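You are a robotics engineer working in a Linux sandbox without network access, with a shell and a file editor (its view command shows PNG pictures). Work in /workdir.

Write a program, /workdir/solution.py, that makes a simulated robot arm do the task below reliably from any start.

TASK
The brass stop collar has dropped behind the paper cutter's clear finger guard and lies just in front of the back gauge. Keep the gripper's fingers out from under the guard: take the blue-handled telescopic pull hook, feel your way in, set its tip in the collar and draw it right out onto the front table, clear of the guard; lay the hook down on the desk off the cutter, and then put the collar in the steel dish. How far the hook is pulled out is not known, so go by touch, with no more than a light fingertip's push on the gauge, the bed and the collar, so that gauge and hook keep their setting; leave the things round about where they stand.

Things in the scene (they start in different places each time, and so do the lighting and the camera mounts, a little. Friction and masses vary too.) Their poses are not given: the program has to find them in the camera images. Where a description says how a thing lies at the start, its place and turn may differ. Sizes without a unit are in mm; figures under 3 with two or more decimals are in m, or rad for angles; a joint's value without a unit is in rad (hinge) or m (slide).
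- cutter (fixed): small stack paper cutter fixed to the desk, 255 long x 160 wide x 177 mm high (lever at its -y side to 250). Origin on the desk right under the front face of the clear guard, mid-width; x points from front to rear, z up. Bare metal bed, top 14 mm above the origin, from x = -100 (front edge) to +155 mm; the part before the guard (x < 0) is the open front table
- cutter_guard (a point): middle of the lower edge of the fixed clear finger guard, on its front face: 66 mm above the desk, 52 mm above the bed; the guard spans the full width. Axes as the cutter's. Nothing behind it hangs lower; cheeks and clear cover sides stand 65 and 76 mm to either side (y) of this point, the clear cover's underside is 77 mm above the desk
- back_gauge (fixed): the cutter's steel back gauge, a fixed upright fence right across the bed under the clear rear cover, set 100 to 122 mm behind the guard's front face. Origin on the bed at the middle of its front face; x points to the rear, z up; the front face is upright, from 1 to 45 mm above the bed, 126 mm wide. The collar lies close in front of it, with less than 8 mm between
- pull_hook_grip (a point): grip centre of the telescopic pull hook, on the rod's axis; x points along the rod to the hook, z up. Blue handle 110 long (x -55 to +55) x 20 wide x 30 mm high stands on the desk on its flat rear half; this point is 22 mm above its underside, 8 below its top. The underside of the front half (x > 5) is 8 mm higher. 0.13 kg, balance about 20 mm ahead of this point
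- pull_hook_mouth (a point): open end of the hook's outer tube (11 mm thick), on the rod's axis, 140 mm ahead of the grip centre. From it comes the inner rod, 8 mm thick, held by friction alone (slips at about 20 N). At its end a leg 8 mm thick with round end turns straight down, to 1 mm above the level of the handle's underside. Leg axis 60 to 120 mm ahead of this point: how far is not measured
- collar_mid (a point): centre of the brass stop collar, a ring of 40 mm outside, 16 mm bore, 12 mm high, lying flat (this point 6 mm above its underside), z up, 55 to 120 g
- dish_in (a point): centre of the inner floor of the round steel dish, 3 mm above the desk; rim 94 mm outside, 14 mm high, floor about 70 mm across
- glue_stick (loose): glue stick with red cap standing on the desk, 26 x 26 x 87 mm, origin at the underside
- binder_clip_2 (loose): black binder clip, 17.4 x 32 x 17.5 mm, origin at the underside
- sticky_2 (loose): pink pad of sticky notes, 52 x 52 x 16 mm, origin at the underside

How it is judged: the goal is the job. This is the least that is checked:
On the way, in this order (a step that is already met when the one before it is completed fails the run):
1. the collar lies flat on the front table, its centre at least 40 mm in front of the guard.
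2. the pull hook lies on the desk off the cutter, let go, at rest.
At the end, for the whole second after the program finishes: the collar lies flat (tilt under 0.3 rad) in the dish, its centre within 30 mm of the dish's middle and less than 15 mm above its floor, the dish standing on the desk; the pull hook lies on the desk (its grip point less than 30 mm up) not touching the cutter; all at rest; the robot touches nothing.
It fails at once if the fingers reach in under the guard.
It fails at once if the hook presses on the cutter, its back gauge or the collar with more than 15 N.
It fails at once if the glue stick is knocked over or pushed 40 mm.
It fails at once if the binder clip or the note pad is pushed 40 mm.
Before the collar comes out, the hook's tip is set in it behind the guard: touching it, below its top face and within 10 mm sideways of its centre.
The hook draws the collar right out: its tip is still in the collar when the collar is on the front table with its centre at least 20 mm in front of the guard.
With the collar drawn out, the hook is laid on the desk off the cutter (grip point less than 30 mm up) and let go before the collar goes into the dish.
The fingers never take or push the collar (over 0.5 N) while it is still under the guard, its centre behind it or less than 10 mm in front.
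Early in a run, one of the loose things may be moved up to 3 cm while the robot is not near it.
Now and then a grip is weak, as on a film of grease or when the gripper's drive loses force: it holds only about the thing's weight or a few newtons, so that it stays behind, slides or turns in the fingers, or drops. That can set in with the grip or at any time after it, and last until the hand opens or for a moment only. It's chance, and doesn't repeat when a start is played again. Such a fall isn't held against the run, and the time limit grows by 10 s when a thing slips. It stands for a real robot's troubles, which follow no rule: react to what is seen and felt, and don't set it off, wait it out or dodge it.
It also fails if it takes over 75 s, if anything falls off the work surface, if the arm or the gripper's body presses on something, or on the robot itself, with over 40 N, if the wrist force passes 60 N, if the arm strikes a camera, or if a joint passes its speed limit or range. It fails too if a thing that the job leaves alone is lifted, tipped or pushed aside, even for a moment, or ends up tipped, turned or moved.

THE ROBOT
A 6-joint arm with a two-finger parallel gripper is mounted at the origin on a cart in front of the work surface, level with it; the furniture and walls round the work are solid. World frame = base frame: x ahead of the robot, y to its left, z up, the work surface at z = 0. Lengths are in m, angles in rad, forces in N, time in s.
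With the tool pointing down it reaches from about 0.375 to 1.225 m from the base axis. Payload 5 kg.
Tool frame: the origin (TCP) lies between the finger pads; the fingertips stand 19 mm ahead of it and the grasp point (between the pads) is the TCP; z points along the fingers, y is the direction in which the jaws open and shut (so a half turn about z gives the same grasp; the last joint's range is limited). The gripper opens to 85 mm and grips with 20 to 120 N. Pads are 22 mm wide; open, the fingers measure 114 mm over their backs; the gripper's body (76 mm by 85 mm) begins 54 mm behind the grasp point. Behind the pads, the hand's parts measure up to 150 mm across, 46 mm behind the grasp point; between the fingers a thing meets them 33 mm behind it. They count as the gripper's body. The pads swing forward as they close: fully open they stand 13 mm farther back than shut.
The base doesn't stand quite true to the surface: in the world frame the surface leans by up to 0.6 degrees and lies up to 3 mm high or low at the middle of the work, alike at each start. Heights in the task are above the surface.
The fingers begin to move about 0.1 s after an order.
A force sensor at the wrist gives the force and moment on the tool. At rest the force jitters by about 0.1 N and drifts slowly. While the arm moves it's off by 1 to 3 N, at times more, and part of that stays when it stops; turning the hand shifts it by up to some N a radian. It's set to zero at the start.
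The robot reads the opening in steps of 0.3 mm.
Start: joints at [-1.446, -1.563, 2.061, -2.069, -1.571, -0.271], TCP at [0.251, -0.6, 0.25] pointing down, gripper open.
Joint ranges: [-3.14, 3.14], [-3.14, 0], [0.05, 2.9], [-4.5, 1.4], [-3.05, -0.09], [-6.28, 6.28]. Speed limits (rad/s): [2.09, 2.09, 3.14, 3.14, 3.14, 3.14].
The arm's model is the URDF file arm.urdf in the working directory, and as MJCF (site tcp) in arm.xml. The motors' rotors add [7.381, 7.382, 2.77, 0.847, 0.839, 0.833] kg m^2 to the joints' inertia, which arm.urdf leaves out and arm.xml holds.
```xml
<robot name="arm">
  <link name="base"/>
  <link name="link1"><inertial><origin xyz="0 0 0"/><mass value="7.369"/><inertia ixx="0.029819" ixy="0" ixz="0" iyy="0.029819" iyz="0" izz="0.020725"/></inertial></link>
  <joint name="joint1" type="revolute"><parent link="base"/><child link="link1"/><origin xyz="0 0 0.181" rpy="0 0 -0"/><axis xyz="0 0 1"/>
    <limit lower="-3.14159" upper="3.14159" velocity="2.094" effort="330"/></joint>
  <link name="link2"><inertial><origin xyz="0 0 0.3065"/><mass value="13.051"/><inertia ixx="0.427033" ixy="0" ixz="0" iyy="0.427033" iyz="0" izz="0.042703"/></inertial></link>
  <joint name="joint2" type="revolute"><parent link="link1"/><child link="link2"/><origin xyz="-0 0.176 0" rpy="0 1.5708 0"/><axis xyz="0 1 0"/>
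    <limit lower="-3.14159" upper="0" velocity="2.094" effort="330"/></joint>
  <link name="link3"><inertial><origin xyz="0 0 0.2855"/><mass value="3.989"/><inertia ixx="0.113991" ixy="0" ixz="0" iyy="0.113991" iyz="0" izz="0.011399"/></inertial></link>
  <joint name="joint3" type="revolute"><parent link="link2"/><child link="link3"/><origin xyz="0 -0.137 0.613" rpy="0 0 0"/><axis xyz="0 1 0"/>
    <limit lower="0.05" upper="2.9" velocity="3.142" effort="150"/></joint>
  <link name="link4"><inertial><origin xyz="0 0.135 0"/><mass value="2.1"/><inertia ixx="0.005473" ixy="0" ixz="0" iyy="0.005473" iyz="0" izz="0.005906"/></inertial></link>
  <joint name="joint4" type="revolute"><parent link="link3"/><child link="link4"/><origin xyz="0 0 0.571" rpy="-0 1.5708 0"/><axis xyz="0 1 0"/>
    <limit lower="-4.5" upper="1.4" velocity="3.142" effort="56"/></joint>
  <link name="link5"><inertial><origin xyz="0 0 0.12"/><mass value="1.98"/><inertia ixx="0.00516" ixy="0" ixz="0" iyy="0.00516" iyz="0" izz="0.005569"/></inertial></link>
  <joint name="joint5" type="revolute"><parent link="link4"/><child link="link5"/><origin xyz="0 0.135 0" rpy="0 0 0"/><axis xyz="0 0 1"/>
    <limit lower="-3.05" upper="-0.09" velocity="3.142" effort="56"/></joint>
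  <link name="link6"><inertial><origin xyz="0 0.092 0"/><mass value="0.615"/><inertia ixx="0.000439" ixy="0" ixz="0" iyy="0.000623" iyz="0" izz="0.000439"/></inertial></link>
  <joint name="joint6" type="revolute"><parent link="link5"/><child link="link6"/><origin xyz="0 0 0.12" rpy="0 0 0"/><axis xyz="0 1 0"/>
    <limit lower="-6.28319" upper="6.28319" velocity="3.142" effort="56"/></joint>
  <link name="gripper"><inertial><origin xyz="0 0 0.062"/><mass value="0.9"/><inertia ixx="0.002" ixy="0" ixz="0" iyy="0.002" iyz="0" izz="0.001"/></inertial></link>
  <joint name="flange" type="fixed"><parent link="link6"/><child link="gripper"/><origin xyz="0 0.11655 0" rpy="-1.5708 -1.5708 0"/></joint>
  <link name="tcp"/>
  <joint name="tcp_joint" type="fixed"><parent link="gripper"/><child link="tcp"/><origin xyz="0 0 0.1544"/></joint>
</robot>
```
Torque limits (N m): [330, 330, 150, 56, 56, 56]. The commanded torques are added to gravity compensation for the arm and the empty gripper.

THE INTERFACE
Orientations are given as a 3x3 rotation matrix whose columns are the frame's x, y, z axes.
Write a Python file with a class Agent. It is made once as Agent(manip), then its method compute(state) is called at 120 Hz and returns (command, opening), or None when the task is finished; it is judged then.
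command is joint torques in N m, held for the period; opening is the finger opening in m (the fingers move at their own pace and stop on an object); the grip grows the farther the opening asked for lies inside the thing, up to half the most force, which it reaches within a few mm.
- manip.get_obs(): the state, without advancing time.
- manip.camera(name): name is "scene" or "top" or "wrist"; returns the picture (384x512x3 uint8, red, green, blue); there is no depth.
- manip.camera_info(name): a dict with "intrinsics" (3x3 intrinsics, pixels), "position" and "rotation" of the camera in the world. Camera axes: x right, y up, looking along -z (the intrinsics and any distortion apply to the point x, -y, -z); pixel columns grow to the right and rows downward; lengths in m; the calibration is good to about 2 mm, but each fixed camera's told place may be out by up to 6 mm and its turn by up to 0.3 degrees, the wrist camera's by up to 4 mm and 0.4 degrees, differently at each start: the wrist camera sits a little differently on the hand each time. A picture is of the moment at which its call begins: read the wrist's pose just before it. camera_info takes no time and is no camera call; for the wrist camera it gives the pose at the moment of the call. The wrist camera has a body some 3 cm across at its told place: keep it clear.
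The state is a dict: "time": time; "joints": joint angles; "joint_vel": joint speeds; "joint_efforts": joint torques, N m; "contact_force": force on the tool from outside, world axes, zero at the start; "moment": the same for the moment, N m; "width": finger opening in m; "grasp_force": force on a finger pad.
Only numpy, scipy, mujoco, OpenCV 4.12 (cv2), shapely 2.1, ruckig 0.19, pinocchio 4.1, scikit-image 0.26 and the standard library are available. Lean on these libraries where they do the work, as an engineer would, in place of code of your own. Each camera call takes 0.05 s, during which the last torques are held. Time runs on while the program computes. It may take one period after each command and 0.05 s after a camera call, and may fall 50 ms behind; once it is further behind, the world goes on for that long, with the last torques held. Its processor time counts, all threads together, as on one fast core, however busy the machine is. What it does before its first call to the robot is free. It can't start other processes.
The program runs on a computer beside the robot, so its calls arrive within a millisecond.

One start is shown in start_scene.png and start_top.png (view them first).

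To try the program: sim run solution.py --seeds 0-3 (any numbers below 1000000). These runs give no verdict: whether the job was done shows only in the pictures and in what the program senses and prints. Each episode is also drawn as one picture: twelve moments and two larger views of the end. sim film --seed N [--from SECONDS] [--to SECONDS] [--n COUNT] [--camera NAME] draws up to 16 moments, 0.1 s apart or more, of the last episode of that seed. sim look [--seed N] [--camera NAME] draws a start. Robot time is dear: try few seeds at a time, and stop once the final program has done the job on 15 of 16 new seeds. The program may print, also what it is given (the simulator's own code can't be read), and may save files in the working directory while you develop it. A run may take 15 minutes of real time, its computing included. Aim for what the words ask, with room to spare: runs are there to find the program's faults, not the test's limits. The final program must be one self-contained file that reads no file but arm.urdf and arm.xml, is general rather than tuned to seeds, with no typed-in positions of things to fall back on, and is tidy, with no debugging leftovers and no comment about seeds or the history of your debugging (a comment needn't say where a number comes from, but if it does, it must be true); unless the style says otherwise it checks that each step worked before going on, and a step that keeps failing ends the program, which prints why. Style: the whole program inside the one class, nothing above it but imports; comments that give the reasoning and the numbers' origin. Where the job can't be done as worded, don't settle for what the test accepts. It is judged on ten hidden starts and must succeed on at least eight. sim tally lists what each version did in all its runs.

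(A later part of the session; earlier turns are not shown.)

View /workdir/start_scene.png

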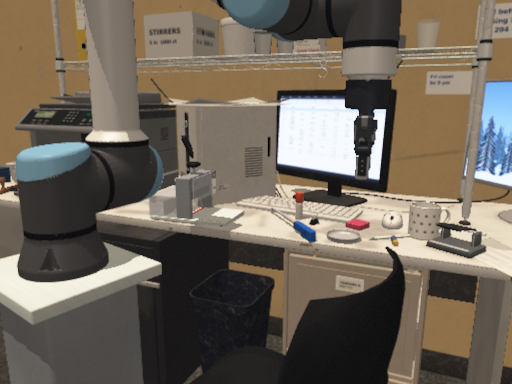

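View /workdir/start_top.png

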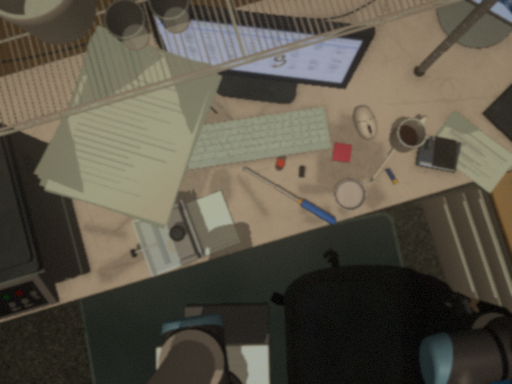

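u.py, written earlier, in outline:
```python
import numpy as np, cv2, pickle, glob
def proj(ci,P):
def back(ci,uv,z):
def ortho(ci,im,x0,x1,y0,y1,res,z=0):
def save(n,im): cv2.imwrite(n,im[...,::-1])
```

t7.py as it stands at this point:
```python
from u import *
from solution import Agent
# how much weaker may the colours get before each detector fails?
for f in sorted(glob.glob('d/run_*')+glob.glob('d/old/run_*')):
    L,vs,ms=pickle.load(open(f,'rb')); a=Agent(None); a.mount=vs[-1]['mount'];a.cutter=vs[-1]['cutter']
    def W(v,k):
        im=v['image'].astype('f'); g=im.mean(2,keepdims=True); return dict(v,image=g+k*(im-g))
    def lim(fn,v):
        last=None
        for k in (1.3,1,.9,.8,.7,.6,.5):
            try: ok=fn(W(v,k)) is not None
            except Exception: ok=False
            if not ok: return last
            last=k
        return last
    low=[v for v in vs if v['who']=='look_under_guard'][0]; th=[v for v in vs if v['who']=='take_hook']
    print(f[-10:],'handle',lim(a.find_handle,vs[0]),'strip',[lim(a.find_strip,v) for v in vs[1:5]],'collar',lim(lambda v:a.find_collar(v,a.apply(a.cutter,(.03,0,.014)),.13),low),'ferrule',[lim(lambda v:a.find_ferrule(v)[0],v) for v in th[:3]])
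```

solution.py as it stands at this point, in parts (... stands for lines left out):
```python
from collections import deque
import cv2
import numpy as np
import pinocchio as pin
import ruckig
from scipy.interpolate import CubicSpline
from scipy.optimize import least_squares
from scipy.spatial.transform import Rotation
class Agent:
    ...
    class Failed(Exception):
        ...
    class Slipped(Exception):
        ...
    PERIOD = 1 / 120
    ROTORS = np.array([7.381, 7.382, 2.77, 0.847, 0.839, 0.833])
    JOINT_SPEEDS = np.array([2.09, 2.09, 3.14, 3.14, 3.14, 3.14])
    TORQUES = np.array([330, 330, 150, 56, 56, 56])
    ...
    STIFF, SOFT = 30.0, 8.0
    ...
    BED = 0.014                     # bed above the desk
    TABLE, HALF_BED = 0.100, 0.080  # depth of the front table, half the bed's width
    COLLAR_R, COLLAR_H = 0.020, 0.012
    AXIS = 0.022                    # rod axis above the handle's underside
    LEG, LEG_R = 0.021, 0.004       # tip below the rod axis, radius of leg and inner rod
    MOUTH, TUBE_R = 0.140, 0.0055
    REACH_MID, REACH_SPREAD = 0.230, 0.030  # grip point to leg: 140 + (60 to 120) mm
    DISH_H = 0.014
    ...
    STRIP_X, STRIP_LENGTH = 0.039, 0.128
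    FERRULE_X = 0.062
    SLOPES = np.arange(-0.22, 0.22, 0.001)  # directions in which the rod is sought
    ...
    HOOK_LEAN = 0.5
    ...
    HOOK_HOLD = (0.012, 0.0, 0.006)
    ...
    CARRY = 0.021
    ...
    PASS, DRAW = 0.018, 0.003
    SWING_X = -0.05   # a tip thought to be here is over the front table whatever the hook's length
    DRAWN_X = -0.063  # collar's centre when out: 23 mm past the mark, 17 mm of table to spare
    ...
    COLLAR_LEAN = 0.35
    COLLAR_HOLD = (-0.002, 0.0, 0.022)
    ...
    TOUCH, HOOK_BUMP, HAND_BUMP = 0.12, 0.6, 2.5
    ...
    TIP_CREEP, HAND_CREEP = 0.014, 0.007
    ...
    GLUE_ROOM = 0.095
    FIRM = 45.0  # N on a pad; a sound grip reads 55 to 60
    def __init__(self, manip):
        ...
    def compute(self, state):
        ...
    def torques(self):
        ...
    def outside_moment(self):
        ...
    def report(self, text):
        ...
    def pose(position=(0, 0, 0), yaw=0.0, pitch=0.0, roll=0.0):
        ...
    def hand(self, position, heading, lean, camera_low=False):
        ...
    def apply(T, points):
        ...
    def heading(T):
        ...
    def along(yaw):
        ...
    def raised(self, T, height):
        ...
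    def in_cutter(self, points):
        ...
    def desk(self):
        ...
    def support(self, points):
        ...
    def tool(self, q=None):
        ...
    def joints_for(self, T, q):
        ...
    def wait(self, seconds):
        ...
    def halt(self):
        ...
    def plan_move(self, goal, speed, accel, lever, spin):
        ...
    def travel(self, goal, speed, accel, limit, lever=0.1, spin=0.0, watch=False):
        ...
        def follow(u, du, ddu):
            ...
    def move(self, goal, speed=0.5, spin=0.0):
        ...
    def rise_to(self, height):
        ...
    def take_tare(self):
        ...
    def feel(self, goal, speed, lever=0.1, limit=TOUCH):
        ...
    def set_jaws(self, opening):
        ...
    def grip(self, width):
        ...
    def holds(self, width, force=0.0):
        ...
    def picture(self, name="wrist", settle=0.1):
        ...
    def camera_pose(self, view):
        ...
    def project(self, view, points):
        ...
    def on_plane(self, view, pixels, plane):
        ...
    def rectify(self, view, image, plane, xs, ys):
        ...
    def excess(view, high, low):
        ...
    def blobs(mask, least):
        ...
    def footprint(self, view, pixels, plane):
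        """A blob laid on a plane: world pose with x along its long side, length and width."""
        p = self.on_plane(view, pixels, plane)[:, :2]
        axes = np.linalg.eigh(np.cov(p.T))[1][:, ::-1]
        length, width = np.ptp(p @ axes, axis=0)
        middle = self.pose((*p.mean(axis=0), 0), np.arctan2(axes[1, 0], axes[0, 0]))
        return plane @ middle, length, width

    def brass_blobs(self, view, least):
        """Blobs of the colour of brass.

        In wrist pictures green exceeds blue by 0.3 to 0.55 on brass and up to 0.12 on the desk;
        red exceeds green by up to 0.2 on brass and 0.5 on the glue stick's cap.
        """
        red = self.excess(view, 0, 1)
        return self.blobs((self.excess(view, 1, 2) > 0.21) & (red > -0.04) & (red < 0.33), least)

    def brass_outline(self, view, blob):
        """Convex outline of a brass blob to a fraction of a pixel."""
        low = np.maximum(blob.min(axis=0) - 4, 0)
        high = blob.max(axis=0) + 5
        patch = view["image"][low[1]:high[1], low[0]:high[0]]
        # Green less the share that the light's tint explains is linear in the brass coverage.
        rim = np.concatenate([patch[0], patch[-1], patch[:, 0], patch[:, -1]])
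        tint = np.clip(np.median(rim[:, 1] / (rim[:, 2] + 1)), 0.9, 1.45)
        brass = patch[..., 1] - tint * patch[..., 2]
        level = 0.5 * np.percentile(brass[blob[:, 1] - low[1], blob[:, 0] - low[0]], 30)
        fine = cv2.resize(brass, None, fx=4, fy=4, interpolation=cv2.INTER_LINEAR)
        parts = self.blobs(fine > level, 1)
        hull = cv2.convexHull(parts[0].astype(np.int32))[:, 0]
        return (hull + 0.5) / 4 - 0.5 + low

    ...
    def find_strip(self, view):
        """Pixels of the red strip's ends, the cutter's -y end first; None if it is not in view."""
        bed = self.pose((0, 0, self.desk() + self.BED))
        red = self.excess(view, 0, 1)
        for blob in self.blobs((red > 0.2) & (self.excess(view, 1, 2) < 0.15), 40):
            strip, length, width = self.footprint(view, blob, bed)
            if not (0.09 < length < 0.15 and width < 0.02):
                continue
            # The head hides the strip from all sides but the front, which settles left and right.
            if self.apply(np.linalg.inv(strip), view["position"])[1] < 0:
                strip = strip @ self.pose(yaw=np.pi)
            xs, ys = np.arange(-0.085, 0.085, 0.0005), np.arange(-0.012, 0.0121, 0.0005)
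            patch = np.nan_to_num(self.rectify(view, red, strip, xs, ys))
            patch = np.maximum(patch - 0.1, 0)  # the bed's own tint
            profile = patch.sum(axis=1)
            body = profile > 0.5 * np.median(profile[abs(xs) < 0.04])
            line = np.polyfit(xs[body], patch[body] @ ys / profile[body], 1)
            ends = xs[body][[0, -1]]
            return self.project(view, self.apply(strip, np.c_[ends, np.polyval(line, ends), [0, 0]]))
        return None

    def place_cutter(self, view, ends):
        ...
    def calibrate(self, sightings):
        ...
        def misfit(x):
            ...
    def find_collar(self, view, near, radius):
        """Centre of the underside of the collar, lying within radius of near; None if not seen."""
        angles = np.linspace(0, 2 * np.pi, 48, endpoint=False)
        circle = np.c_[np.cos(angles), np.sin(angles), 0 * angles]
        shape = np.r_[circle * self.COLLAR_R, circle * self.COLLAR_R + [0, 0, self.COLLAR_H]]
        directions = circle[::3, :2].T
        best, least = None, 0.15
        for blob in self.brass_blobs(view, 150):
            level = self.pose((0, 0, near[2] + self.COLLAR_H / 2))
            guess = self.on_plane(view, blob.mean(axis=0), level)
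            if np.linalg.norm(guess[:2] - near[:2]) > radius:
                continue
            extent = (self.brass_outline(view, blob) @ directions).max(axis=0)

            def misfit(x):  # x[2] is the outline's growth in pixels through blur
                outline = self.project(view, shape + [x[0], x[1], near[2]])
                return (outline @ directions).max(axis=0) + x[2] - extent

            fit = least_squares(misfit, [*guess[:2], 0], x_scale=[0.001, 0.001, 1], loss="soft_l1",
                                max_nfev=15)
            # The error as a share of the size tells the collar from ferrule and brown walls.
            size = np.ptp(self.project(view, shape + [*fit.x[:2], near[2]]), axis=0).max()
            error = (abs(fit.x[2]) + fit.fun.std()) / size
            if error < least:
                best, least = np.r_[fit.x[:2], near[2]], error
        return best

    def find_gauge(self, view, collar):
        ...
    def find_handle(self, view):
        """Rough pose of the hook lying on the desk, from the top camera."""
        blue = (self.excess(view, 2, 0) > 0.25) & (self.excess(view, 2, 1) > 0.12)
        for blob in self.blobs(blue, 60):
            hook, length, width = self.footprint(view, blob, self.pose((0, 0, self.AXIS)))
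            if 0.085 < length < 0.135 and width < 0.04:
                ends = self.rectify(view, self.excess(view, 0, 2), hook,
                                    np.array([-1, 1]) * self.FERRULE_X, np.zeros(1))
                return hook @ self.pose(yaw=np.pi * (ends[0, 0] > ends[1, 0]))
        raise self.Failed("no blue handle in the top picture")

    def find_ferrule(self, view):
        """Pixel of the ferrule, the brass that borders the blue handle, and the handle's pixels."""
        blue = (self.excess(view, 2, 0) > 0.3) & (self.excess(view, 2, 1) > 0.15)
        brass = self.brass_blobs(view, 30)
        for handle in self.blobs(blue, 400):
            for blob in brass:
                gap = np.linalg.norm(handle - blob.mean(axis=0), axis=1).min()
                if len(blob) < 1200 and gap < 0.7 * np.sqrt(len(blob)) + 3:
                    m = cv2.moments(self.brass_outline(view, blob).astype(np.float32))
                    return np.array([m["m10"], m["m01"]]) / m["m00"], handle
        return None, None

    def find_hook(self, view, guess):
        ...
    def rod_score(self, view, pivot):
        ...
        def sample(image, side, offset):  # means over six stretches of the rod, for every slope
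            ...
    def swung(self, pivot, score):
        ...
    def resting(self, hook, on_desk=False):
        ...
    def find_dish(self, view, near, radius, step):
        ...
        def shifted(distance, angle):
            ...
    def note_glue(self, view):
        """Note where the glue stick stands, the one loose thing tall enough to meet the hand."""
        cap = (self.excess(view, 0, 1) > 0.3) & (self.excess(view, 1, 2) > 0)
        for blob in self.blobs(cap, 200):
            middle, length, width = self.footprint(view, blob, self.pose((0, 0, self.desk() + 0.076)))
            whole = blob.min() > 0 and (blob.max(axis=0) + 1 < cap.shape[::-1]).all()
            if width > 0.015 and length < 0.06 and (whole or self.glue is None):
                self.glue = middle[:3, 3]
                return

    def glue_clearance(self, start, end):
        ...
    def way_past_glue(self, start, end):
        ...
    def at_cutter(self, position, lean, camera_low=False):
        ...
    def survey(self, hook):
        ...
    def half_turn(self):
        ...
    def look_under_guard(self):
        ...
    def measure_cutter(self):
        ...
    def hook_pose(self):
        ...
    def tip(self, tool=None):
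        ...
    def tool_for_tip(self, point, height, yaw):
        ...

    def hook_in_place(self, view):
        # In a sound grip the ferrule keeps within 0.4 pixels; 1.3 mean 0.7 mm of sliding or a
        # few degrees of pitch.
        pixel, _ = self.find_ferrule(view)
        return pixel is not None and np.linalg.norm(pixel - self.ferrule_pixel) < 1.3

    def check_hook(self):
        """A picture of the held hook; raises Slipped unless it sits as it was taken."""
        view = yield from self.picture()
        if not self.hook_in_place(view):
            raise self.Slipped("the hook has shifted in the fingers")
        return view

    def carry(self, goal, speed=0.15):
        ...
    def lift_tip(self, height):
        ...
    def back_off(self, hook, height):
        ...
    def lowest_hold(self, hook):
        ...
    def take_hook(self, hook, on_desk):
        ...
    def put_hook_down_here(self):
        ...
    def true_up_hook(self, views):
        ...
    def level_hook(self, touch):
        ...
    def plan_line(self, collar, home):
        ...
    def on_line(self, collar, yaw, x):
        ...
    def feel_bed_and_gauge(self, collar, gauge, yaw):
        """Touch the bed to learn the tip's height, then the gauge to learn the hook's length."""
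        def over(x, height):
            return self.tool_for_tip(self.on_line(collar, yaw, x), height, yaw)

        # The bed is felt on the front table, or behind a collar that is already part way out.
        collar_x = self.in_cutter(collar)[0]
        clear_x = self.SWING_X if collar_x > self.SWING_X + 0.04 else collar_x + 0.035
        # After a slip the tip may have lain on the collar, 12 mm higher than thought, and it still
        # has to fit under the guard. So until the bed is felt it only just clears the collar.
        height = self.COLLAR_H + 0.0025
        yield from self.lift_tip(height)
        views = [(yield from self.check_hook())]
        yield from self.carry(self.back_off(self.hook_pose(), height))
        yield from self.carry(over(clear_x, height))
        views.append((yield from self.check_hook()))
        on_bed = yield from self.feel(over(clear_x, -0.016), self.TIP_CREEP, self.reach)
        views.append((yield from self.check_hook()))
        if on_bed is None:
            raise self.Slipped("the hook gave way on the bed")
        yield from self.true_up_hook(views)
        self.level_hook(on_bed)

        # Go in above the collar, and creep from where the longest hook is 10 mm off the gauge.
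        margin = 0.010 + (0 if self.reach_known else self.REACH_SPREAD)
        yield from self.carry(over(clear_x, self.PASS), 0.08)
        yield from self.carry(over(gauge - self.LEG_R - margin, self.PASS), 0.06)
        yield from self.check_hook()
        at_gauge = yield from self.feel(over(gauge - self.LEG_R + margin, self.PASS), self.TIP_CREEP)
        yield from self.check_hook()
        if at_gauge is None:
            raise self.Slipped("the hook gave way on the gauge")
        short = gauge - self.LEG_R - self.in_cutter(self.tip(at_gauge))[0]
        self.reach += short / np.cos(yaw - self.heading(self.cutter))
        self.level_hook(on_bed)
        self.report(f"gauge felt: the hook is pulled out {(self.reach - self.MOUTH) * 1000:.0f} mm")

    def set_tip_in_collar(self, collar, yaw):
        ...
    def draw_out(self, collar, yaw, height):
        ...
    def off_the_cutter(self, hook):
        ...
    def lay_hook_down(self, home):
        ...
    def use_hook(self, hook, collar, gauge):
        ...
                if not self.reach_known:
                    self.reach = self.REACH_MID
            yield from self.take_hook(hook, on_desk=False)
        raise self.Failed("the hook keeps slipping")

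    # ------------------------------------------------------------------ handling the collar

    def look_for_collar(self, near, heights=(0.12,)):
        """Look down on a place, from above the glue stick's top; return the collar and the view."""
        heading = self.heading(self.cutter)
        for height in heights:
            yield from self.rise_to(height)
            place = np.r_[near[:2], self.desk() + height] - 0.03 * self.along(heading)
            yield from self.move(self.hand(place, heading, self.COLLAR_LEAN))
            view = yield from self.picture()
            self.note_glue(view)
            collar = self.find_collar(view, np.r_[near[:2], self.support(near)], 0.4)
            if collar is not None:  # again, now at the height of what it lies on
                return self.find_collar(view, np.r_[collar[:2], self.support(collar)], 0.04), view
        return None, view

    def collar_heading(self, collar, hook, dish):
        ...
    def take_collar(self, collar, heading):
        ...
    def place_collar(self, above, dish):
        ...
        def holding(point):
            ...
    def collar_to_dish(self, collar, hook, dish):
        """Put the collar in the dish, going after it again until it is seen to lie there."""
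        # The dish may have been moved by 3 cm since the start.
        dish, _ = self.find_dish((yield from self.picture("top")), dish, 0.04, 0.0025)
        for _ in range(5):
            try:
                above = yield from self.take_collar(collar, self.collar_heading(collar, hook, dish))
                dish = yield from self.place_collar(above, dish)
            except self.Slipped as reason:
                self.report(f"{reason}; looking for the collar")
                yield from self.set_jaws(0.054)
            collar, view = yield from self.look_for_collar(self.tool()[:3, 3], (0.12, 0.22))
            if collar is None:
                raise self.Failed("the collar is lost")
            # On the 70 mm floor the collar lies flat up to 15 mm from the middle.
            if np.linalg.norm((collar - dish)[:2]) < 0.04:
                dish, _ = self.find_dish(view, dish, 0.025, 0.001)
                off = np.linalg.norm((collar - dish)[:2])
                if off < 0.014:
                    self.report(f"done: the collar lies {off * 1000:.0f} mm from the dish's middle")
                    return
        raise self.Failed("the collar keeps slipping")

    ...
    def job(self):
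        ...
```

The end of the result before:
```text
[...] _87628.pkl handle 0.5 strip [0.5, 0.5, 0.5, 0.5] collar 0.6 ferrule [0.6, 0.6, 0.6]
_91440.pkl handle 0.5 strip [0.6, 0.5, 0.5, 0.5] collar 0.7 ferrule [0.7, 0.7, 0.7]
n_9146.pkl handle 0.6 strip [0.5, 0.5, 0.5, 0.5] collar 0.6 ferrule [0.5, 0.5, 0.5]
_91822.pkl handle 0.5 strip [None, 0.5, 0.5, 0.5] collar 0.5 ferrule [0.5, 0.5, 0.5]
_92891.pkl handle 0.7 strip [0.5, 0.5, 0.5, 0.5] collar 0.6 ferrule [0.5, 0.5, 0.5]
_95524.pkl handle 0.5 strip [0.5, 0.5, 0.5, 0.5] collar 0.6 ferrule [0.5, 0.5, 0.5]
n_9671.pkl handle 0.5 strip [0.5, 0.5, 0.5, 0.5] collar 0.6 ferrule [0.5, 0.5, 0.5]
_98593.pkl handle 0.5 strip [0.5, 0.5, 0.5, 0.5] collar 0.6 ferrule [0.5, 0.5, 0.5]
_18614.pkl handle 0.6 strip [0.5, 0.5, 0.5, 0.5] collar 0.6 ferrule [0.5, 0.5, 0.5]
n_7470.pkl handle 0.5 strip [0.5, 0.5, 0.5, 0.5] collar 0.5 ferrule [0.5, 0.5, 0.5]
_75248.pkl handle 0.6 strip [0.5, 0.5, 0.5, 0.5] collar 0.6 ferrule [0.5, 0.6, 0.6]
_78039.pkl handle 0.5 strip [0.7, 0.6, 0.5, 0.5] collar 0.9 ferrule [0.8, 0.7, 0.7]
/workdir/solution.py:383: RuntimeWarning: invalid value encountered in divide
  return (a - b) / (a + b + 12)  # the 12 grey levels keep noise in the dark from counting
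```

```bash
cd /workdir; python - <<'E'
s=open('solution.py').read()
def rep(a,b):
    global s
    assert s.count(a)==1,(a,s.count(a)); s=s.replace(a,b)
def between(a,b,new):
    global s
    i=s.index(a); j=s.index(b,i) if b else len(s); s=s[:i]+new+s[j:]
between("    def brass_blobs","    def brass_outline",'''    def coloured_blobs(self, strength, allowed, levels, least):
        """Blobs at ever lower levels of a colour's strength, for the caller to test by shape.

        No one level does for all pictures: warm light tints the desk, haze pales the things.
        """
        for level in levels:
            yield from self.blobs((strength > level) & allowed, least)

    def brass_blobs(self, view, least):
        """Blobs of the colour of brass.

        In wrist pictures green exceeds blue by 0.23 to 0.55 on brass and up to 0.12 on the desk;
        red exceeds green by up to 0.2 on brass and 0.5 on the glue stick's cap.
        """
        red = self.excess(view, 0, 1)
        return self.coloured_blobs(self.excess(view, 1, 2), (red > -0.04) & (red < 0.3),
                                   (0.21, 0.16, 0.12), least)

''')
rep("self.blobs((red > 0.2) & (self.excess(view, 1, 2) < 0.15), 40)","self.coloured_blobs(red, self.excess(view, 1, 2) < 0.2, (0.3, 0.2, 0.14), 40)")
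rep("np.maximum(patch - 0.1, 0)  # the bed's own tint","np.maximum(patch - np.median(patch) - 0.05, 0)  # less the bed's own tint")
rep('''            if error < least:
                best, least = np.r_[fit.x[:2], near[2]], error
''','''            if error < least:
                best, least = np.r_[fit.x[:2], near[2]], error
            if least < 0.045:  # as good as a collar in full view gets
                break
''')
between('        blue = (self.excess(view, 2, 0) > 0.3)','        return None, None','''        blue = (self.excess(view, 2, 0) > 0.2) & (self.excess(view, 2, 1) > 0.1)
        handles = self.blobs(blue & (view["image"][..., 2] > 35), 400)
        for blob in self.brass_blobs(view, 30):
            for handle in handles:
                gap = np.linalg.norm(handle - blob.mean(axis=0), axis=1).min()
                # The ferrule is some 14 mm across, the handle 20 mm wide and much longer.
                if 0.02 < len(blob) / len(handle) < 0.5 and gap < 0.7 * np.sqrt(len(blob)) + 3:
                    m = cv2.moments(self.brass_outline(view, blob).astype(np.float32))
                    return np.array([m["m10"], m["m01"]]) / m["m00"], handle
''')
rep("(self.excess(view, 2, 0) > 0.25) & (self.excess(view, 2, 1) > 0.12)\n        for blob in self.blobs(blue, 60):","self.excess(view, 2, 0)\n        for blob in self.coloured_blobs(blue, self.excess(view, 2, 1) > 0.08, (0.25, 0.17), 60):")
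rep('''        cap = (self.excess(view, 0, 1) > 0.3) & (self.excess(view, 1, 2) > 0)
        for blob in self.blobs(cap, 200):''','''        red = self.excess(view, 0, 1)
        for blob in self.coloured_blobs(red, self.excess(view, 1, 2) > 0, (0.3, 0.24), 200):''')
rep("< cap.shape[::-1]","< red.shape[::-1]")
open('solution.py','w').write(s)
E
sed -i 's/g+k\*(im-g))/np.clip(g+k*(im-g),0,255))/' t7.py; python t7.py; cat > t8.py <<'E'
from u import *
from solution import Agent
import time
for f in sorted(glob.glob('d/run_*')+glob.glob('d/old/run_*')):
    L,vs,ms=pickle.load(open(f,'rb')); a=Agent(None); vs=[dict(v,image=v['image'].astype('f')) for v in vs]
    a.place_cutter(vs[2],a.find_strip(vs[2])); e=a.calibrate([(v,a.find_strip(v)) for v in vs[2:5]])
    t=time.time();P=[a.find_ferrule(v)[0] for v in vs if v['who'] in('check_hook','travel')]; dt=(time.time()-t)/len(P)
    d=np.linalg.norm(np.diff([p if p is not None else [0,0] for p in P],axis=0),axis=1)
    G=[]
    for v in vs[5:]:
        if v['who'] in('take_hook','use_hook','look_for_collar'): a.note_glue(v); G.append(a.glue)
    print(f[-10:],round(e,2),((a.cutter-vs[-1]['cutter'])[:3,3]*1e3).round(1),np.sort(d)[-4:].round(2),round(dt,3),np.ptp([g for g in G if g is not None],axis=0)[:2].round(3))
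for f in sorted(glob.glob('d/snap*')):
    st,o=pickle.load(open(f,'rb')); a=Agent(None); ci,im=o['top']; h=a.find_handle(dict(ci,name='top',image=im.astype('f')))
    assert .48<h[0,3]<.58 and -.33<h[1,3]<-.17 and .9<a.heading(h)<1.45
E
python t8.py
```

```text
_11937.pkl handle 0.5 strip [0.5, 0.5, 0.5, 0.5] collar 0.5 ferrule [0.5, 0.5, 0.5]
_15414.pkl handle 0.5 strip [0.5, 0.5, 0.5, 0.5] collar 0.5 ferrule [0.5, 0.5, 0.5]
_19192.pkl handle 0.5 strip [0.5, 0.5, 0.5, 0.5] collar 0.5 ferrule [0.5, 0.5, 0.5]
_20297.pkl handle 0.5 strip [0.5, 0.5, 0.5, 0.5] collar 0.5 ferrule [0.5, 0.5, 0.5]
_32548.pkl handle 0.5 strip [0.5, 0.5, 0.5, 0.5] collar 0.5 ferrule [0.5, 0.5, 0.5]
_32807.pkl handle 0.5 strip [0.5, 0.5, 0.5, 0.5] collar 0.5 ferrule [0.5, 0.5, 0.5]
_64827.pkl handle 0.5 strip [0.5, 0.5, 0.5, 0.5] collar 0.5 ferrule [0.5, 0.5, 0.5]
_65531.pkl handle 0.5 strip [0.5, 0.5, 0.5, 0.5] collar 0.5 ferrule [0.5, 0.5, 0.5]
n_7470.pkl handle 0.5 strip [0.5, 0.5, 0.5, 0.5] collar 0.5 ferrule [0.5, 0.5, 0.5]
_75482.pkl handle 0.5 strip [0.5, 0.5, 0.5, 0.5] collar 0.5 ferrule [0.5, 0.5, 0.5]
_76085.pkl handle 0.5 strip [0.5, 0.5, 0.5, 0.5] collar 0.5 ferrule [0.5, 0.5, 0.5]
_76108.pkl handle 0.5 strip [0.5, 0.5, 0.5, 0.5] collar 0.5 ferrule [0.5, 0.5, 0.5]
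_76189.pkl handle 0.5 strip [0.5, 0.5, 0.5, 0.5] collar 0.5 ferrule [0.5, 0.5, 0.5]
_79780.pkl handle 0.5 strip [0.5, 0.5, 0.5, 0.5] collar 0.5 ferrule [0.5, 0.5, 0.5]
_81095.pkl handle 0.5 strip [0.5, 0.5, 0.5, 0.5] collar 0.5 ferrule [0.5, 0.5, 0.5]
_87048.pkl handle 0.5 strip [0.5, 0.5, 0.5, 0.5] collar 0.5 ferrule [0.5, 0.5, 0.5]
_87628.pkl handle 0.5 strip [0.5, 0.5, 0.5, 0.5] collar 0.5 ferrule [0.5, 0.5, 0.5]
_91440.pkl handle 0.5 strip [0.5, 0.5, 0.5, 0.5] collar 0.5 ferrule [0.5, 0.5, 0.5]
n_9146.pkl handle 0.5 strip [0.5, 0.5, 0.5, 0.5] collar 0.5 ferrule [0.5, 0.5, 0.5]
_91822.pkl handle 0.5 strip [0.5, 0.5, 0.5, 0.5] collar 0.5 ferrule [0.5, 0.5, 0.5]
_92891.pkl handle 0.5 strip [0.5, 0.5, 0.5, 0.5] collar 0.5 ferrule [0.5, 0.5, 0.5]
_95524.pkl handle 0.5 strip [0.5, 0.5, 0.5, 0.5] collar 0.5 ferrule [0.5, 0.5, 0.5]
n_9671.pkl handle 0.5 strip [0.5, 0.5, 0.5, 0.5] collar 0.5 ferrule [0.5, 0.5, 0.5]
_98593.pkl handle 0.5 strip [0.5, 0.5, 0.5, 0.5] collar 0.5 ferrule [0.5, 0.5, 0.5]
_18614.pkl handle 0.5 strip [0.5, 0.5, 0.5, 0.5] collar 0.5 ferrule [0.5, 0.5, 0.5]
n_7470.pkl handle 0.5 strip [0.5, 0.5, 0.5, 0.5] collar 0.5 ferrule [0.5, 0.5, 0.5]
_75248.pkl handle 0.5 strip [0.5, 0.5, 0.5, 0.5] collar 0.5 ferrule [0.5, 0.5, 0.5]
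_78039.pkl handle 0.5 strip [0.5, 0.5, 0.5, 0.5] collar 0.5 ferrule [0.5, 0.5, 0.5]
_11937.pkl 0.37 [-0.4  2.9  0.1] [0.13 0.16 0.17 0.2 ] 0.008 [0.001 0.001]
_15414.pkl 0.8 [-0.6  3.1 -0. ] [0.15 0.24 6.02 6.3 ] 0.005 [0.001 0.001]
_19192.pkl 0.31 [-0.7  2.9 -0. ] [0.08 0.12 0.13 0.13] 0.005 [0.001 0.002]
_20297.pkl 0.26 [-0.7  2.9 -0. ] [0.1  0.12 0.15 0.17] 0.005 [0. 0.]
_32548.pkl 0.8 [-0.9  2.8  0. ] [0.09 0.09 0.13 1.82] 0.005 [0.002 0.   ]
_32807.pkl 0.8 [-0.6  3.1 -0. ] [ 0.31  0.34 15.94 17.2 ] 0.006 [0.001 0.   ]
_64827.pkl 0.17 [-0.7  3.   0. ] [0.12 0.13 0.15 0.21] 0.006 [0. 0.]
_65531.pkl 0.73 [-0.8  2.9 -0. ] [0.63 0.67 0.74 0.79] 0.006 [0. 0.]
n_7470.pkl 0.2 [-0.7  2.8  0.1] [ 0.1   0.12  9.79 10.47] 0.006 [0.011 0.101]
_75482.pkl 0.1 [-0.7  2.9 -0. ] [0.08 0.09 0.11 0.24] 0.006 [0. 0.]
_76085.pkl 0.64 [-0.6  2.7  0.1] [0.23 0.25 0.39 0.41] 0.006 [0.001 0.001]
_76108.pkl 0.8 [-0.9  2.9  0. ] [0.13 0.14 0.14 0.16] 0.006 [0.001 0.002]
_76189.pkl 0.8 [-0.5  3.   0. ] [0.04 0.05 0.09 0.1 ] 0.008 [0.001 0.   ]
_79780.pkl 0.2 [-0.8  2.9  0. ] [ 0.19  0.25 18.03 18.25] 0.008 [0.001 0.001]
_81095.pkl 0.27 [-0.6  2.9 -0. ] [0.08 0.09 0.1  0.18] 0.005 [0. 0.]
_87048.pkl 0.8 [-0.9  2.8 -0. ] [0.07 0.08 0.08 0.17] 0.005 [0. 0.]
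_87628.pkl 0.58 [-1.7  4.3 -0.3] [0.08 0.09 0.14 0.17] 0.005 [0.001 0.   ]
_91440.pkl 0.61 [-0.7  3.1 -0. ] [0.08 0.09 0.1  0.1 ] 0.005 [0. 0.]
n_9146.pkl 0.26 [-0.6  2.8  0.1] [0.09 0.09 0.09 3.6 ] 0.005 [0.001 0.001]
_91822.pkl 0.18 [-0.7  2.9 -0. ] [0.32 0.34 0.36 0.4 ] 0.005 [0.001 0.   ]
_92891.pkl 0.23 [-0.6  2.7  0. ] [ 0.13  0.13 13.39 13.44] 0.005 [0.001 0.001]
_95524.pkl 0.79 [0.5 2.1 0.2] [0.23 0.27 0.27 0.31] 0.005 [0. 0.]
n_9671.pkl 0.15 [-0.5  2.9  0.1] [0.12 0.15 0.2  0.24] 0.005 [0.001 0.   ]
_98593.pkl 0.61 [-0.7  3.1 -0. ] [0.5  0.84 1.   1.09] 0.006 [0. 0.]
_18614.pkl 0.23 [ 0.1 -0.3  0.1] [0.09 0.09 0.1  2.55] 0.005 [0.001 0.001]
n_7470.pkl 0.31 [ 0.1 -0.  -0. ] [0.07 0.08 0.09 0.11] 0.005 [0.001 0.006]
_75248.pkl 0.3 [ 0.1 -0.2  0. ] [0.08 0.09 0.1  0.1 ] 0.005 [0.001 0.001]
_78039.pkl 0.8 [ 0.   0.1 -0. ] [0.12 0.14 0.81 0.86] 0.005 [0. 0.]
```

```bash
cd /workdir; python - <<'E'
s=open('solution.py').read()
def rep(a,b):
    global s
    assert s.count(a)==1,(a,s.count(a)); s=s.replace(a,b)
rep("# In a sound grip the ferrule keeps within 0.4 pixels; 1.3 mean 0.7 mm of sliding or a\n        # few degrees of pitch.","# Passing shadows shift the ferrule by up to 0.9 pixels; 1.4 mean 0.7 mm of sliding or a\n        # few degrees of pitch.")
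rep("self.ferrule_pixel) < 1.3","self.ferrule_pixel) < 1.4")
rep("exceeds blue by 0.23 to 0.55 on brass","exceeds blue by about 0.25 to 0.55 on brass")
open('solution.py','w').write(s)
E
sed -n 325,700p solution.py
```

```text
            self.opening -= 0.04 * self.PERIOD
            yield
        yield from self.set_jaws(0.0)
        self.halt()
        self.bandwidth = self.STIFF
        if not self.holds(width, self.FIRM):
            self.report(f"poor grip: {self.state['width']:.3f} m, {self.state['grasp_force']:.0f} N")
            return False
        return True

    def holds(self, width, force=0.0):
        """Under full force the opening reads up to 3 mm less than the thing is wide."""
        return -0.007 < self.state["width"] - width < 0.004 and self.state["grasp_force"] >= force

    # ------------------------------------------------------------------ pictures

    def picture(self, name="wrist", settle=0.1):
        """A picture with its camera's calibration and the tool's pose at that moment."""
        yield from self.wait(settle)
        self.coast = True
        yield
        view = dict(self.manip.camera_info(name), name=name)
        view["tool"] = self.tool(self.manip.get_obs()["joints"])
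        view["image"] = self.manip.camera(name).astype(np.float32)
        self.coast = False
        self.state = self.manip.get_obs()
        return view

    def camera_pose(self, view):
        position, R = np.asarray(view["position"]), np.asarray(view["rotation"])
        if view["name"] == "wrist":
            position, R = position + R @ self.mount[:3], R @ pin.exp3(self.mount[3:])
        return position, R * [1, -1, -1]

    def project(self, view, points):
        position, R = self.camera_pose(view)
        p = (np.asarray(points) - position) @ R @ np.transpose(view["intrinsics"])
        return p[..., :2] / p[..., 2:]

    def on_plane(self, view, pixels, plane):
        """Where the pixels' rays meet the xy plane of a pose, in that pose's frame."""
        position, R = self.camera_pose(view)
        pixels = np.asarray(pixels, float)
        rays = np.concatenate([pixels, np.ones_like(pixels[..., :1])], axis=-1)
        rays = rays @ np.linalg.inv(view["intrinsics"]).T @ R.T @ plane[:3, :3]
        origin = self.apply(np.linalg.inv(plane), position)
        return origin - rays * origin[2] / rays[..., 2:]

    def rectify(self, view, image, plane, xs, ys):
        """The image as seen on a grid in a pose's xy plane; NaN outside the picture."""
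        grid = np.stack(np.broadcast_arrays(xs[:, None], ys, 0.0), axis=-1)
        pixels = self.project(view, self.apply(plane, grid)).astype(np.float32)
        return cv2.remap(image, pixels, None, cv2.INTER_LINEAR, borderValue=(np.nan,) * 3)

    @staticmethod
    def excess(view, high, low):
        """How far one colour channel exceeds another, as a ratio so that shadows drop out."""
        a, b = view["image"][..., high], view["image"][..., low]
        return (a - b) / (a + b + 12)  # the 12 grey levels keep noise in the dark from counting

    @staticmethod
    def blobs(mask, least):
        """Pixel lists (column, row) of the mask's connected parts, largest first."""
        _, labels, stats, _ = cv2.connectedComponentsWithStats(mask.astype(np.uint8))
        found = []
        for k in 1 + np.argsort(-stats[1:, 4]):
            left, top, width, height, area = stats[k]
            if area >= least:
                rows, cols = np.nonzero(labels[top:top + height, left:left + width] == k)
                found.append(np.c_[cols + left, rows + top])
        return found

    def footprint(self, view, pixels, plane):
        """A blob laid on a plane: world pose with x along its long side, length and width."""
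        p = self.on_plane(view, pixels, plane)[:, :2]
        axes = np.linalg.eigh(np.cov(p.T))[1][:, ::-1]
        length, width = np.ptp(p @ axes, axis=0)
        middle = self.pose((*p.mean(axis=0), 0), np.arctan2(axes[1, 0], axes[0, 0]))
        return plane @ middle, length, width

    def coloured_blobs(self, strength, allowed, levels, least):
        """Blobs at ever lower levels of a colour's strength, for the caller to test by shape.

        No one level does for all pictures: warm light tints the desk, haze pales the things.
        """
        for level in levels:
            yield from self.blobs((strength > level) & allowed, least)

    def brass_blobs(self, view, least):
        """Blobs of the colour of brass.

        In wrist pictures green exceeds blue by about 0.25 to 0.55 on brass and up to 0.12 on the desk;
        red exceeds green by up to 0.2 on brass and 0.5 on the glue stick's cap.
        """
        red = self.excess(view, 0, 1)
        return self.coloured_blobs(self.excess(view, 1, 2), (red > -0.04) & (red < 0.3),
                                   (0.21, 0.16, 0.12), least)

    def brass_outline(self, view, blob):
        """Convex outline of a brass blob to a fraction of a pixel."""
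        low = np.maximum(blob.min(axis=0) - 4, 0)
        high = blob.max(axis=0) + 5
        patch = view["image"][low[1]:high[1], low[0]:high[0]]
        # Green less the share that the light's tint explains is linear in the brass coverage.
        rim = np.concatenate([patch[0], patch[-1], patch[:, 0], patch[:, -1]])
        tint = np.clip(np.median(rim[:, 1] / (rim[:, 2] + 1)), 0.9, 1.45)
        brass = patch[..., 1] - tint * patch[..., 2]
        level = 0.5 * np.percentile(brass[blob[:, 1] - low[1], blob[:, 0] - low[0]], 30)
        fine = cv2.resize(brass, None, fx=4, fy=4, interpolation=cv2.INTER_LINEAR)
        parts = self.blobs(fine > level, 1)
        hull = cv2.convexHull(parts[0].astype(np.int32))[:, 0]
        return (hull + 0.5) / 4 - 0.5 + low

    # ------------------------------------------------------------------ finding the cutter

    def find_strip(self, view):
        """Pixels of the red strip's ends, the cutter's -y end first; None if it is not in view."""
        bed = self.pose((0, 0, self.desk() + self.BED))
        red = self.excess(view, 0, 1)
        for blob in self.coloured_blobs(red, self.excess(view, 1, 2) < 0.2, (0.3, 0.2, 0.14), 40):
            strip, length, width = self.footprint(view, blob, bed)
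            if not (0.09 < length < 0.15 and width < 0.02):
                continue
            # The head hides the strip from all sides but the front, which settles left and right.
            if self.apply(np.linalg.inv(strip), view["position"])[1] < 0:
                strip = strip @ self.pose(yaw=np.pi)
            xs, ys = np.arange(-0.085, 0.085, 0.0005), np.arange(-0.012, 0.0121, 0.0005)
            patch = np.nan_to_num(self.rectify(view, red, strip, xs, ys))
            patch = np.maximum(patch - np.median(patch) - 0.05, 0)  # less the bed's own tint
            profile = patch.sum(axis=1)
            body = profile > 0.5 * np.median(profile[abs(xs) < 0.04])
            line = np.polyfit(xs[body], patch[body] @ ys / profile[body], 1)
            ends = xs[body][[0, -1]]
            return self.project(view, self.apply(strip, np.c_[ends, np.polyval(line, ends), [0, 0]]))
        return None

    def place_cutter(self, view, ends):
        """The cutter's pose from one sighting of the strip."""
        first, last = self.on_plane(view, ends, self.pose((0, 0, self.desk() + self.BED)))
        yaw = np.arctan2(*(last - first)[1::-1]) - np.pi / 2
        origin = last - self.apply(self.pose(yaw=yaw), (self.STRIP_X, self.STRIP_LENGTH / 2, 0))
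        self.cutter = self.pose(origin + [0, 0, self.desk()], yaw)

    def calibrate(self, sightings):
        """Fit the cutter's pose and the wrist camera's mount together to sightings of the strip.

        A mount error of 4 mm would use up all the play of the leg in the bore. It changes sign
        when the hand makes a half turn, so sightings from both ways round reveal it.
        """
        ends = [[self.STRIP_X, side * self.STRIP_LENGTH / 2, self.BED] for side in (-1, 1)]
        spread = np.r_[[0.002] * 3, [0.0035] * 3]  # half the task's bounds on the mount

        def misfit(x):
            self.cutter, self.mount = self.pose(x[:3], x[3]), x[4:]
            errors = np.array([self.project(view, self.apply(self.cutter, ends)) - seen
                               for view, seen in sightings]) / 0.4  # pixels are good to about 0.4
            # What stands next to the cutter can hide the -y end, so along the strip that end
            # counts only where it nearly agrees.
            errors[:, 0, 0] /= np.hypot(1, errors[:, 0, 0] / 2)
            return np.r_[errors.ravel(), self.mount / spread, x[2] / 0.003]

        start = np.r_[self.cutter[:3, 3], self.heading(self.cutter), self.mount]
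        errors = misfit(least_squares(misfit, start, method="lm", x_scale=0.003).x)
        return abs(errors[:-7]).max() * 0.4

    # ------------------------------------------------------------------ finding the collar

    def find_collar(self, view, near, radius):
        """Centre of the underside of the collar, lying within radius of near; None if not seen."""
        angles = np.linspace(0, 2 * np.pi, 48, endpoint=False)
        circle = np.c_[np.cos(angles), np.sin(angles), 0 * angles]
        shape = np.r_[circle * self.COLLAR_R, circle * self.COLLAR_R + [0, 0, self.COLLAR_H]]
        directions = circle[::3, :2].T
        best, least = None, 0.15
        for blob in self.brass_blobs(view, 150):
            level = self.pose((0, 0, near[2] + self.COLLAR_H / 2))
            guess = self.on_plane(view, blob.mean(axis=0), level)
            if np.linalg.norm(guess[:2] - near[:2]) > radius:
                continue
            extent = (self.brass_outline(view, blob) @ directions).max(axis=0)

            def misfit(x):  # x[2] is the outline's growth in pixels through blur
                outline = self.project(view, shape + [x[0], x[1], near[2]])
                return (outline @ directions).max(axis=0) + x[2] - extent

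            fit = least_squares(misfit, [*guess[:2], 0], x_scale=[0.001, 0.001, 1], loss="soft_l1",
                                max_nfev=15)
            # The error as a share of the size tells the collar from ferrule and brown walls.
            size = np.ptp(self.project(view, shape + [*fit.x[:2], near[2]]), axis=0).max()
            error = (abs(fit.x[2]) + fit.fun.std()) / size
            if error < least:
                best, least = np.r_[fit.x[:2], near[2]], error
            if least < 0.045:  # as good as a collar in full view gets
                break
        return best

    def find_gauge(self, view, collar):
        """The gauge's x in the cutter's frame, from the lower edge of its dark face."""
        x, y, _ = self.in_cutter(collar)
        # A collar this far back has not been pulled yet and is 0 to 8 mm from the gauge.
        unmoved = x > 0.068
        xs = np.arange(x + 0.005, x + 0.045, 0.0005) if unmoved else np.arange(0.085, 0.140, 0.0005)
        ys = np.arange(-0.05, 0.05, 0.002)
        plane = self.cutter @ self.pose((0, 0, self.BED + 0.001))
        grey = self.rectify(view, view["image"].mean(axis=2), plane, xs, ys[abs(ys - y) > 0.028])
        profile = np.median(grey, axis=1)
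        # So flat a view smears the edge over some 12 mm. Find its foot from the dark side, since
        # streaks of light may cross the bed, and take the point halfway up.
        dark = profile[-8:].mean()
        foot = np.nonzero(profile >= min(1.15 * dark, profile.max()))[0][-1]
        bright = profile[max(foot - 20, 0):foot + 1].max()
        edge = xs[np.nonzero(profile[:foot + 1] >= (dark + bright) / 2)[0][-1]]
        if unmoved and edge < x + self.COLLAR_R + 0.011:
            return x + self.COLLAR_R + np.clip(edge - x - self.COLLAR_R, 0.001, 0.007)
        return edge

    # ------------------------------------------------------------------ finding the hook

    def find_handle(self, view):
        """Rough pose of the hook lying on the desk, from the top camera."""
        blue = self.excess(view, 2, 0)
        for blob in self.coloured_blobs(blue, self.excess(view, 2, 1) > 0.08, (0.25, 0.17), 60):
            hook, length, width = self.footprint(view, blob, self.pose((0, 0, self.AXIS)))
            if 0.085 < length < 0.135 and width < 0.04:
                ends = self.rectify(view, self.excess(view, 0, 2), hook,
                                    np.array([-1, 1]) * self.FERRULE_X, np.zeros(1))
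                return hook @ self.pose(yaw=np.pi * (ends[0, 0] > ends[1, 0]))
        raise self.Failed("no blue handle in the top picture")

    def find_ferrule(self, view):
        """Pixel of the ferrule, the brass that borders the blue handle, and the handle's pixels."""
        blue = (self.excess(view, 2, 0) > 0.2) & (self.excess(view, 2, 1) > 0.1)
        handles = self.blobs(blue & (view["image"][..., 2] > 35), 400)
        for blob in self.brass_blobs(view, 30):
            for handle in handles:
                gap = np.linalg.norm(handle - blob.mean(axis=0), axis=1).min()
                # The ferrule is some 14 mm across, the handle 20 mm wide and much longer.
                if 0.02 < len(blob) / len(handle) < 0.5 and gap < 0.7 * np.sqrt(len(blob)) + 3:
                    m = cv2.moments(self.brass_outline(view, blob).astype(np.float32))
                    return np.array([m["m10"], m["m01"]]) / m["m00"], handle
        return None, None

    def find_hook(self, view, guess):
        """The hook's pose, given a guess that is right in height and pitch; None if not seen."""
        pixel, handle = self.find_ferrule(view)
        if pixel is None:
            return None
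        ferrule = self.on_plane(view, pixel, guess)
        back = ferrule - self.on_plane(view, handle, guess).mean(axis=0)
        rough = guess @ self.pose(ferrule, np.arctan2(back[1], back[0]))
        return self.swung(rough, self.rod_score(view, rough))

    def rod_score(self, view, pivot):
        """How well the rod fits the picture for each of SLOPES about the ferrule at pivot.

        A shadow often runs alongside and makes a stronger edge than the rod. So the score rests on
        what a shadow lacks: a change of hue, and a dark rim with a brighter middle inside it.
        """
        step = 0.0002
        xs, ys = np.arange(0.012, 0.132, 0.001), np.arange(-0.04, 0.04, step)
        patch = self.rectify(view, np.log(view["image"] + 8), pivot, xs, ys)
        light = patch.mean(axis=2)
        hue = patch - light[..., None]
        radii = np.where(xs < self.MOUTH - self.FERRULE_X, self.TUBE_R, self.LEG_R)

        def sample(image, side, offset):  # means over six stretches of the rod, for every slope
            columns = np.rint((self.SLOPES[:, None] * xs + side * (radii + offset) - ys[0]) / step)
            values = image[np.arange(len(xs)), columns.astype(int)]
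            return values.reshape(len(values), 6, 20, -1).mean(axis=2)

        score = 0.0
        for side in (-1, 1):
            rim = sample(light, side, -0.0005)
            change = sample(hue, side, 0.0007) - sample(hue, side, -0.0007)
            score = score + (np.clip(sample(light, side, -0.0022) - rim, -0.3, 0.3)
                             + np.tanh((sample(light, side, 0.0006) - rim) / 0.25) * 0.25
                             + 4 * np.linalg.norm(change, axis=2, keepdims=True))
        return np.nansum(score, axis=(1, 2))

    def swung(self, pivot, score):
        """The hook's pose with its ferrule at pivot and its rod along the best slope."""
        best = self.SLOPES[np.argmax(np.convolve(score, np.hanning(7), "same"))]
        return pivot @ self.pose(yaw=np.arctan(best)) @ self.pose((-self.FERRULE_X, 0, 0))

    def resting(self, hook, on_desk=False):
        """The pose in which a hook at this place and heading lies on desk and bed."""
        flat = self.pose((*hook[:2, 3], self.desk() + self.AXIS), self.heading(hook))
        if on_desk:
            return flat
        xs = np.r_[np.linspace(-0.055, 0.055, 23), self.reach]
        depths = np.where(xs[:-1] < 0.006, self.AXIS, self.AXIS - 0.008)
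        needed = self.support(self.apply(flat, np.outer(xs, [1, 0, 0]))) + np.r_[depths, self.LEG]
        pitches = np.arange(-0.02, 0.1, 0.001)
        heights = (needed - pitches[:, None] * xs).max(axis=1)
        k = np.argmin(heights + 0.02 * pitches)  # the balance point sinks as low as it can
        return self.pose((*hook[:2, 3], heights[k]), self.heading(hook), pitches[k])

    # ------------------------------------------------------------------ finding dish and glue

    def find_dish(self, view, near, radius, step):
        """Best place for the dish's rim within radius of near, and the share of the rim seen."""
        plane = self.pose((*near[:2], self.desk() + self.DISH_H))
        margin, count = int(0.056 / step), int(radius / step)
        axis = np.arange(-count - margin, count + margin + 1) * step
        light = np.log(self.rectify(view, view["image"].mean(axis=2), plane, axis, axis) + 8)

        def shifted(distance, angle):
            i, j = margin + np.rint(distance * self.along(angle)[:2] / step).astype(int)
            return light[i:i + 2 * count + 1, j:j + 2 * count + 1]

        # The sloping wall is a ring darker than both the floor inside and the desk outside, which
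        # also tells it from a mug with its bright rim.
        score, angles = 0.0, np.linspace(0, 2 * np.pi, 40, endpoint=False)
        for angle in angles:
            dip = np.minimum(shifted(0.032, angle), shifted(0.052, angle)) - shifted(0.0425, angle)
            score = score + np.clip(np.nan_to_num(dip) / 0.08, -0.5, 1)
        score = cv2.GaussianBlur(score, (0, 0), 0.002 / step) / len(angles)
        i, j = np.unravel_index(np.argmax(score), score.shape)
        centre = near[:2] + (np.array([i, j]) - count) * step
        return np.r_[centre, self.desk()], score[i, j]

    def note_glue(self, view):
        """Note where the glue stick stands, the one loose thing tall enough to meet the hand."""
        red = self.excess(view, 0, 1)
        for blob in self.coloured_blobs(red, self.excess(view, 1, 2) > 0, (0.3, 0.24), 200):
            middle, length, width = self.footprint(view, blob, self.pose((0, 0, self.desk() + 0.076)))
            whole = blob.min() > 0 and (blob.max(axis=0) + 1 < red.shape[::-1]).all()
            if width > 0.015 and length < 0.06 and (whole or self.glue is None):
                self.glue = middle[:3, 3]
                return

    def glue_clearance(self, start, end):
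        """Distance of the glue stick's axis from a stretch of the hand's way."""
        if self.glue is None:
            return np.inf
        way, offset = (end - start)[:2], (self.glue - start)[:2]
        return np.linalg.norm(offset - way * np.clip(offset @ way / (way @ way + 1e-9), 0, 1))

    def way_past_glue(self, start, end):
        """Points to pass on the way to end, with the least detour that spares the glue stick."""
        # The ends of the way are given, so no more room can be asked for than they have.
        ends = min(self.glue_clearance(start, start), self.glue_clearance(end, end))
        wanted = min(self.GLUE_ROOM, ends - 0.003)
        if self.glue_clearance(start, end) >= wanted:
            return [end]
        across = np.cross(end - start, [0, 0, 1])
        across *= np.copysign(1 / np.linalg.norm(across), across @ (start - self.glue))
        for distance in np.arange(wanted, wanted + 0.05, 0.003):
            via = self.glue + distance * across
            if min(self.glue_clearance(start, via), self.glue_clearance(via, end)) >= wanted:
                break
        return [via, end]

    # ------------------------------------------------------------------ looking at the cutter

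    def at_cutter(self, position, lean, camera_low=False):
        return self.cutter @ self.hand(position, 0.0, lean, camera_low)

    def survey(self, hook):
        """Look across the desk from above the hook, turning until the strip is in view."""
        ahead = self.heading(self.tool()) + np.pi  # the way the camera faces with the hand as it is
        # The second view is from farther back, for a cutter so near that its guard hides the strip.
        for turn, advance, lean in ((0, 0.15, 0.5), (0, 0.05, 0.7), (-0.6, 0.1, 0.6), (0.6, 0.1, 0.6)):
            place = hook[:3, 3] + advance * self.along(ahead + turn) + [0, 0, 0.21]
            yield from self.move(self.hand(place, ahead + turn, lean, camera_low=True))
            view = yield from self.picture()
            ends = self.find_strip(view)
            if ends is not None:
                self.place_cutter(view, ends)
                return
        raise self.Failed("the cutter's red strip is not to be seen")

    def half_turn(self):
        """The half turn of the hand that keeps the last joint near the middle of its range."""
        return np.copysign(np.pi, -self.q_ref[5])
```

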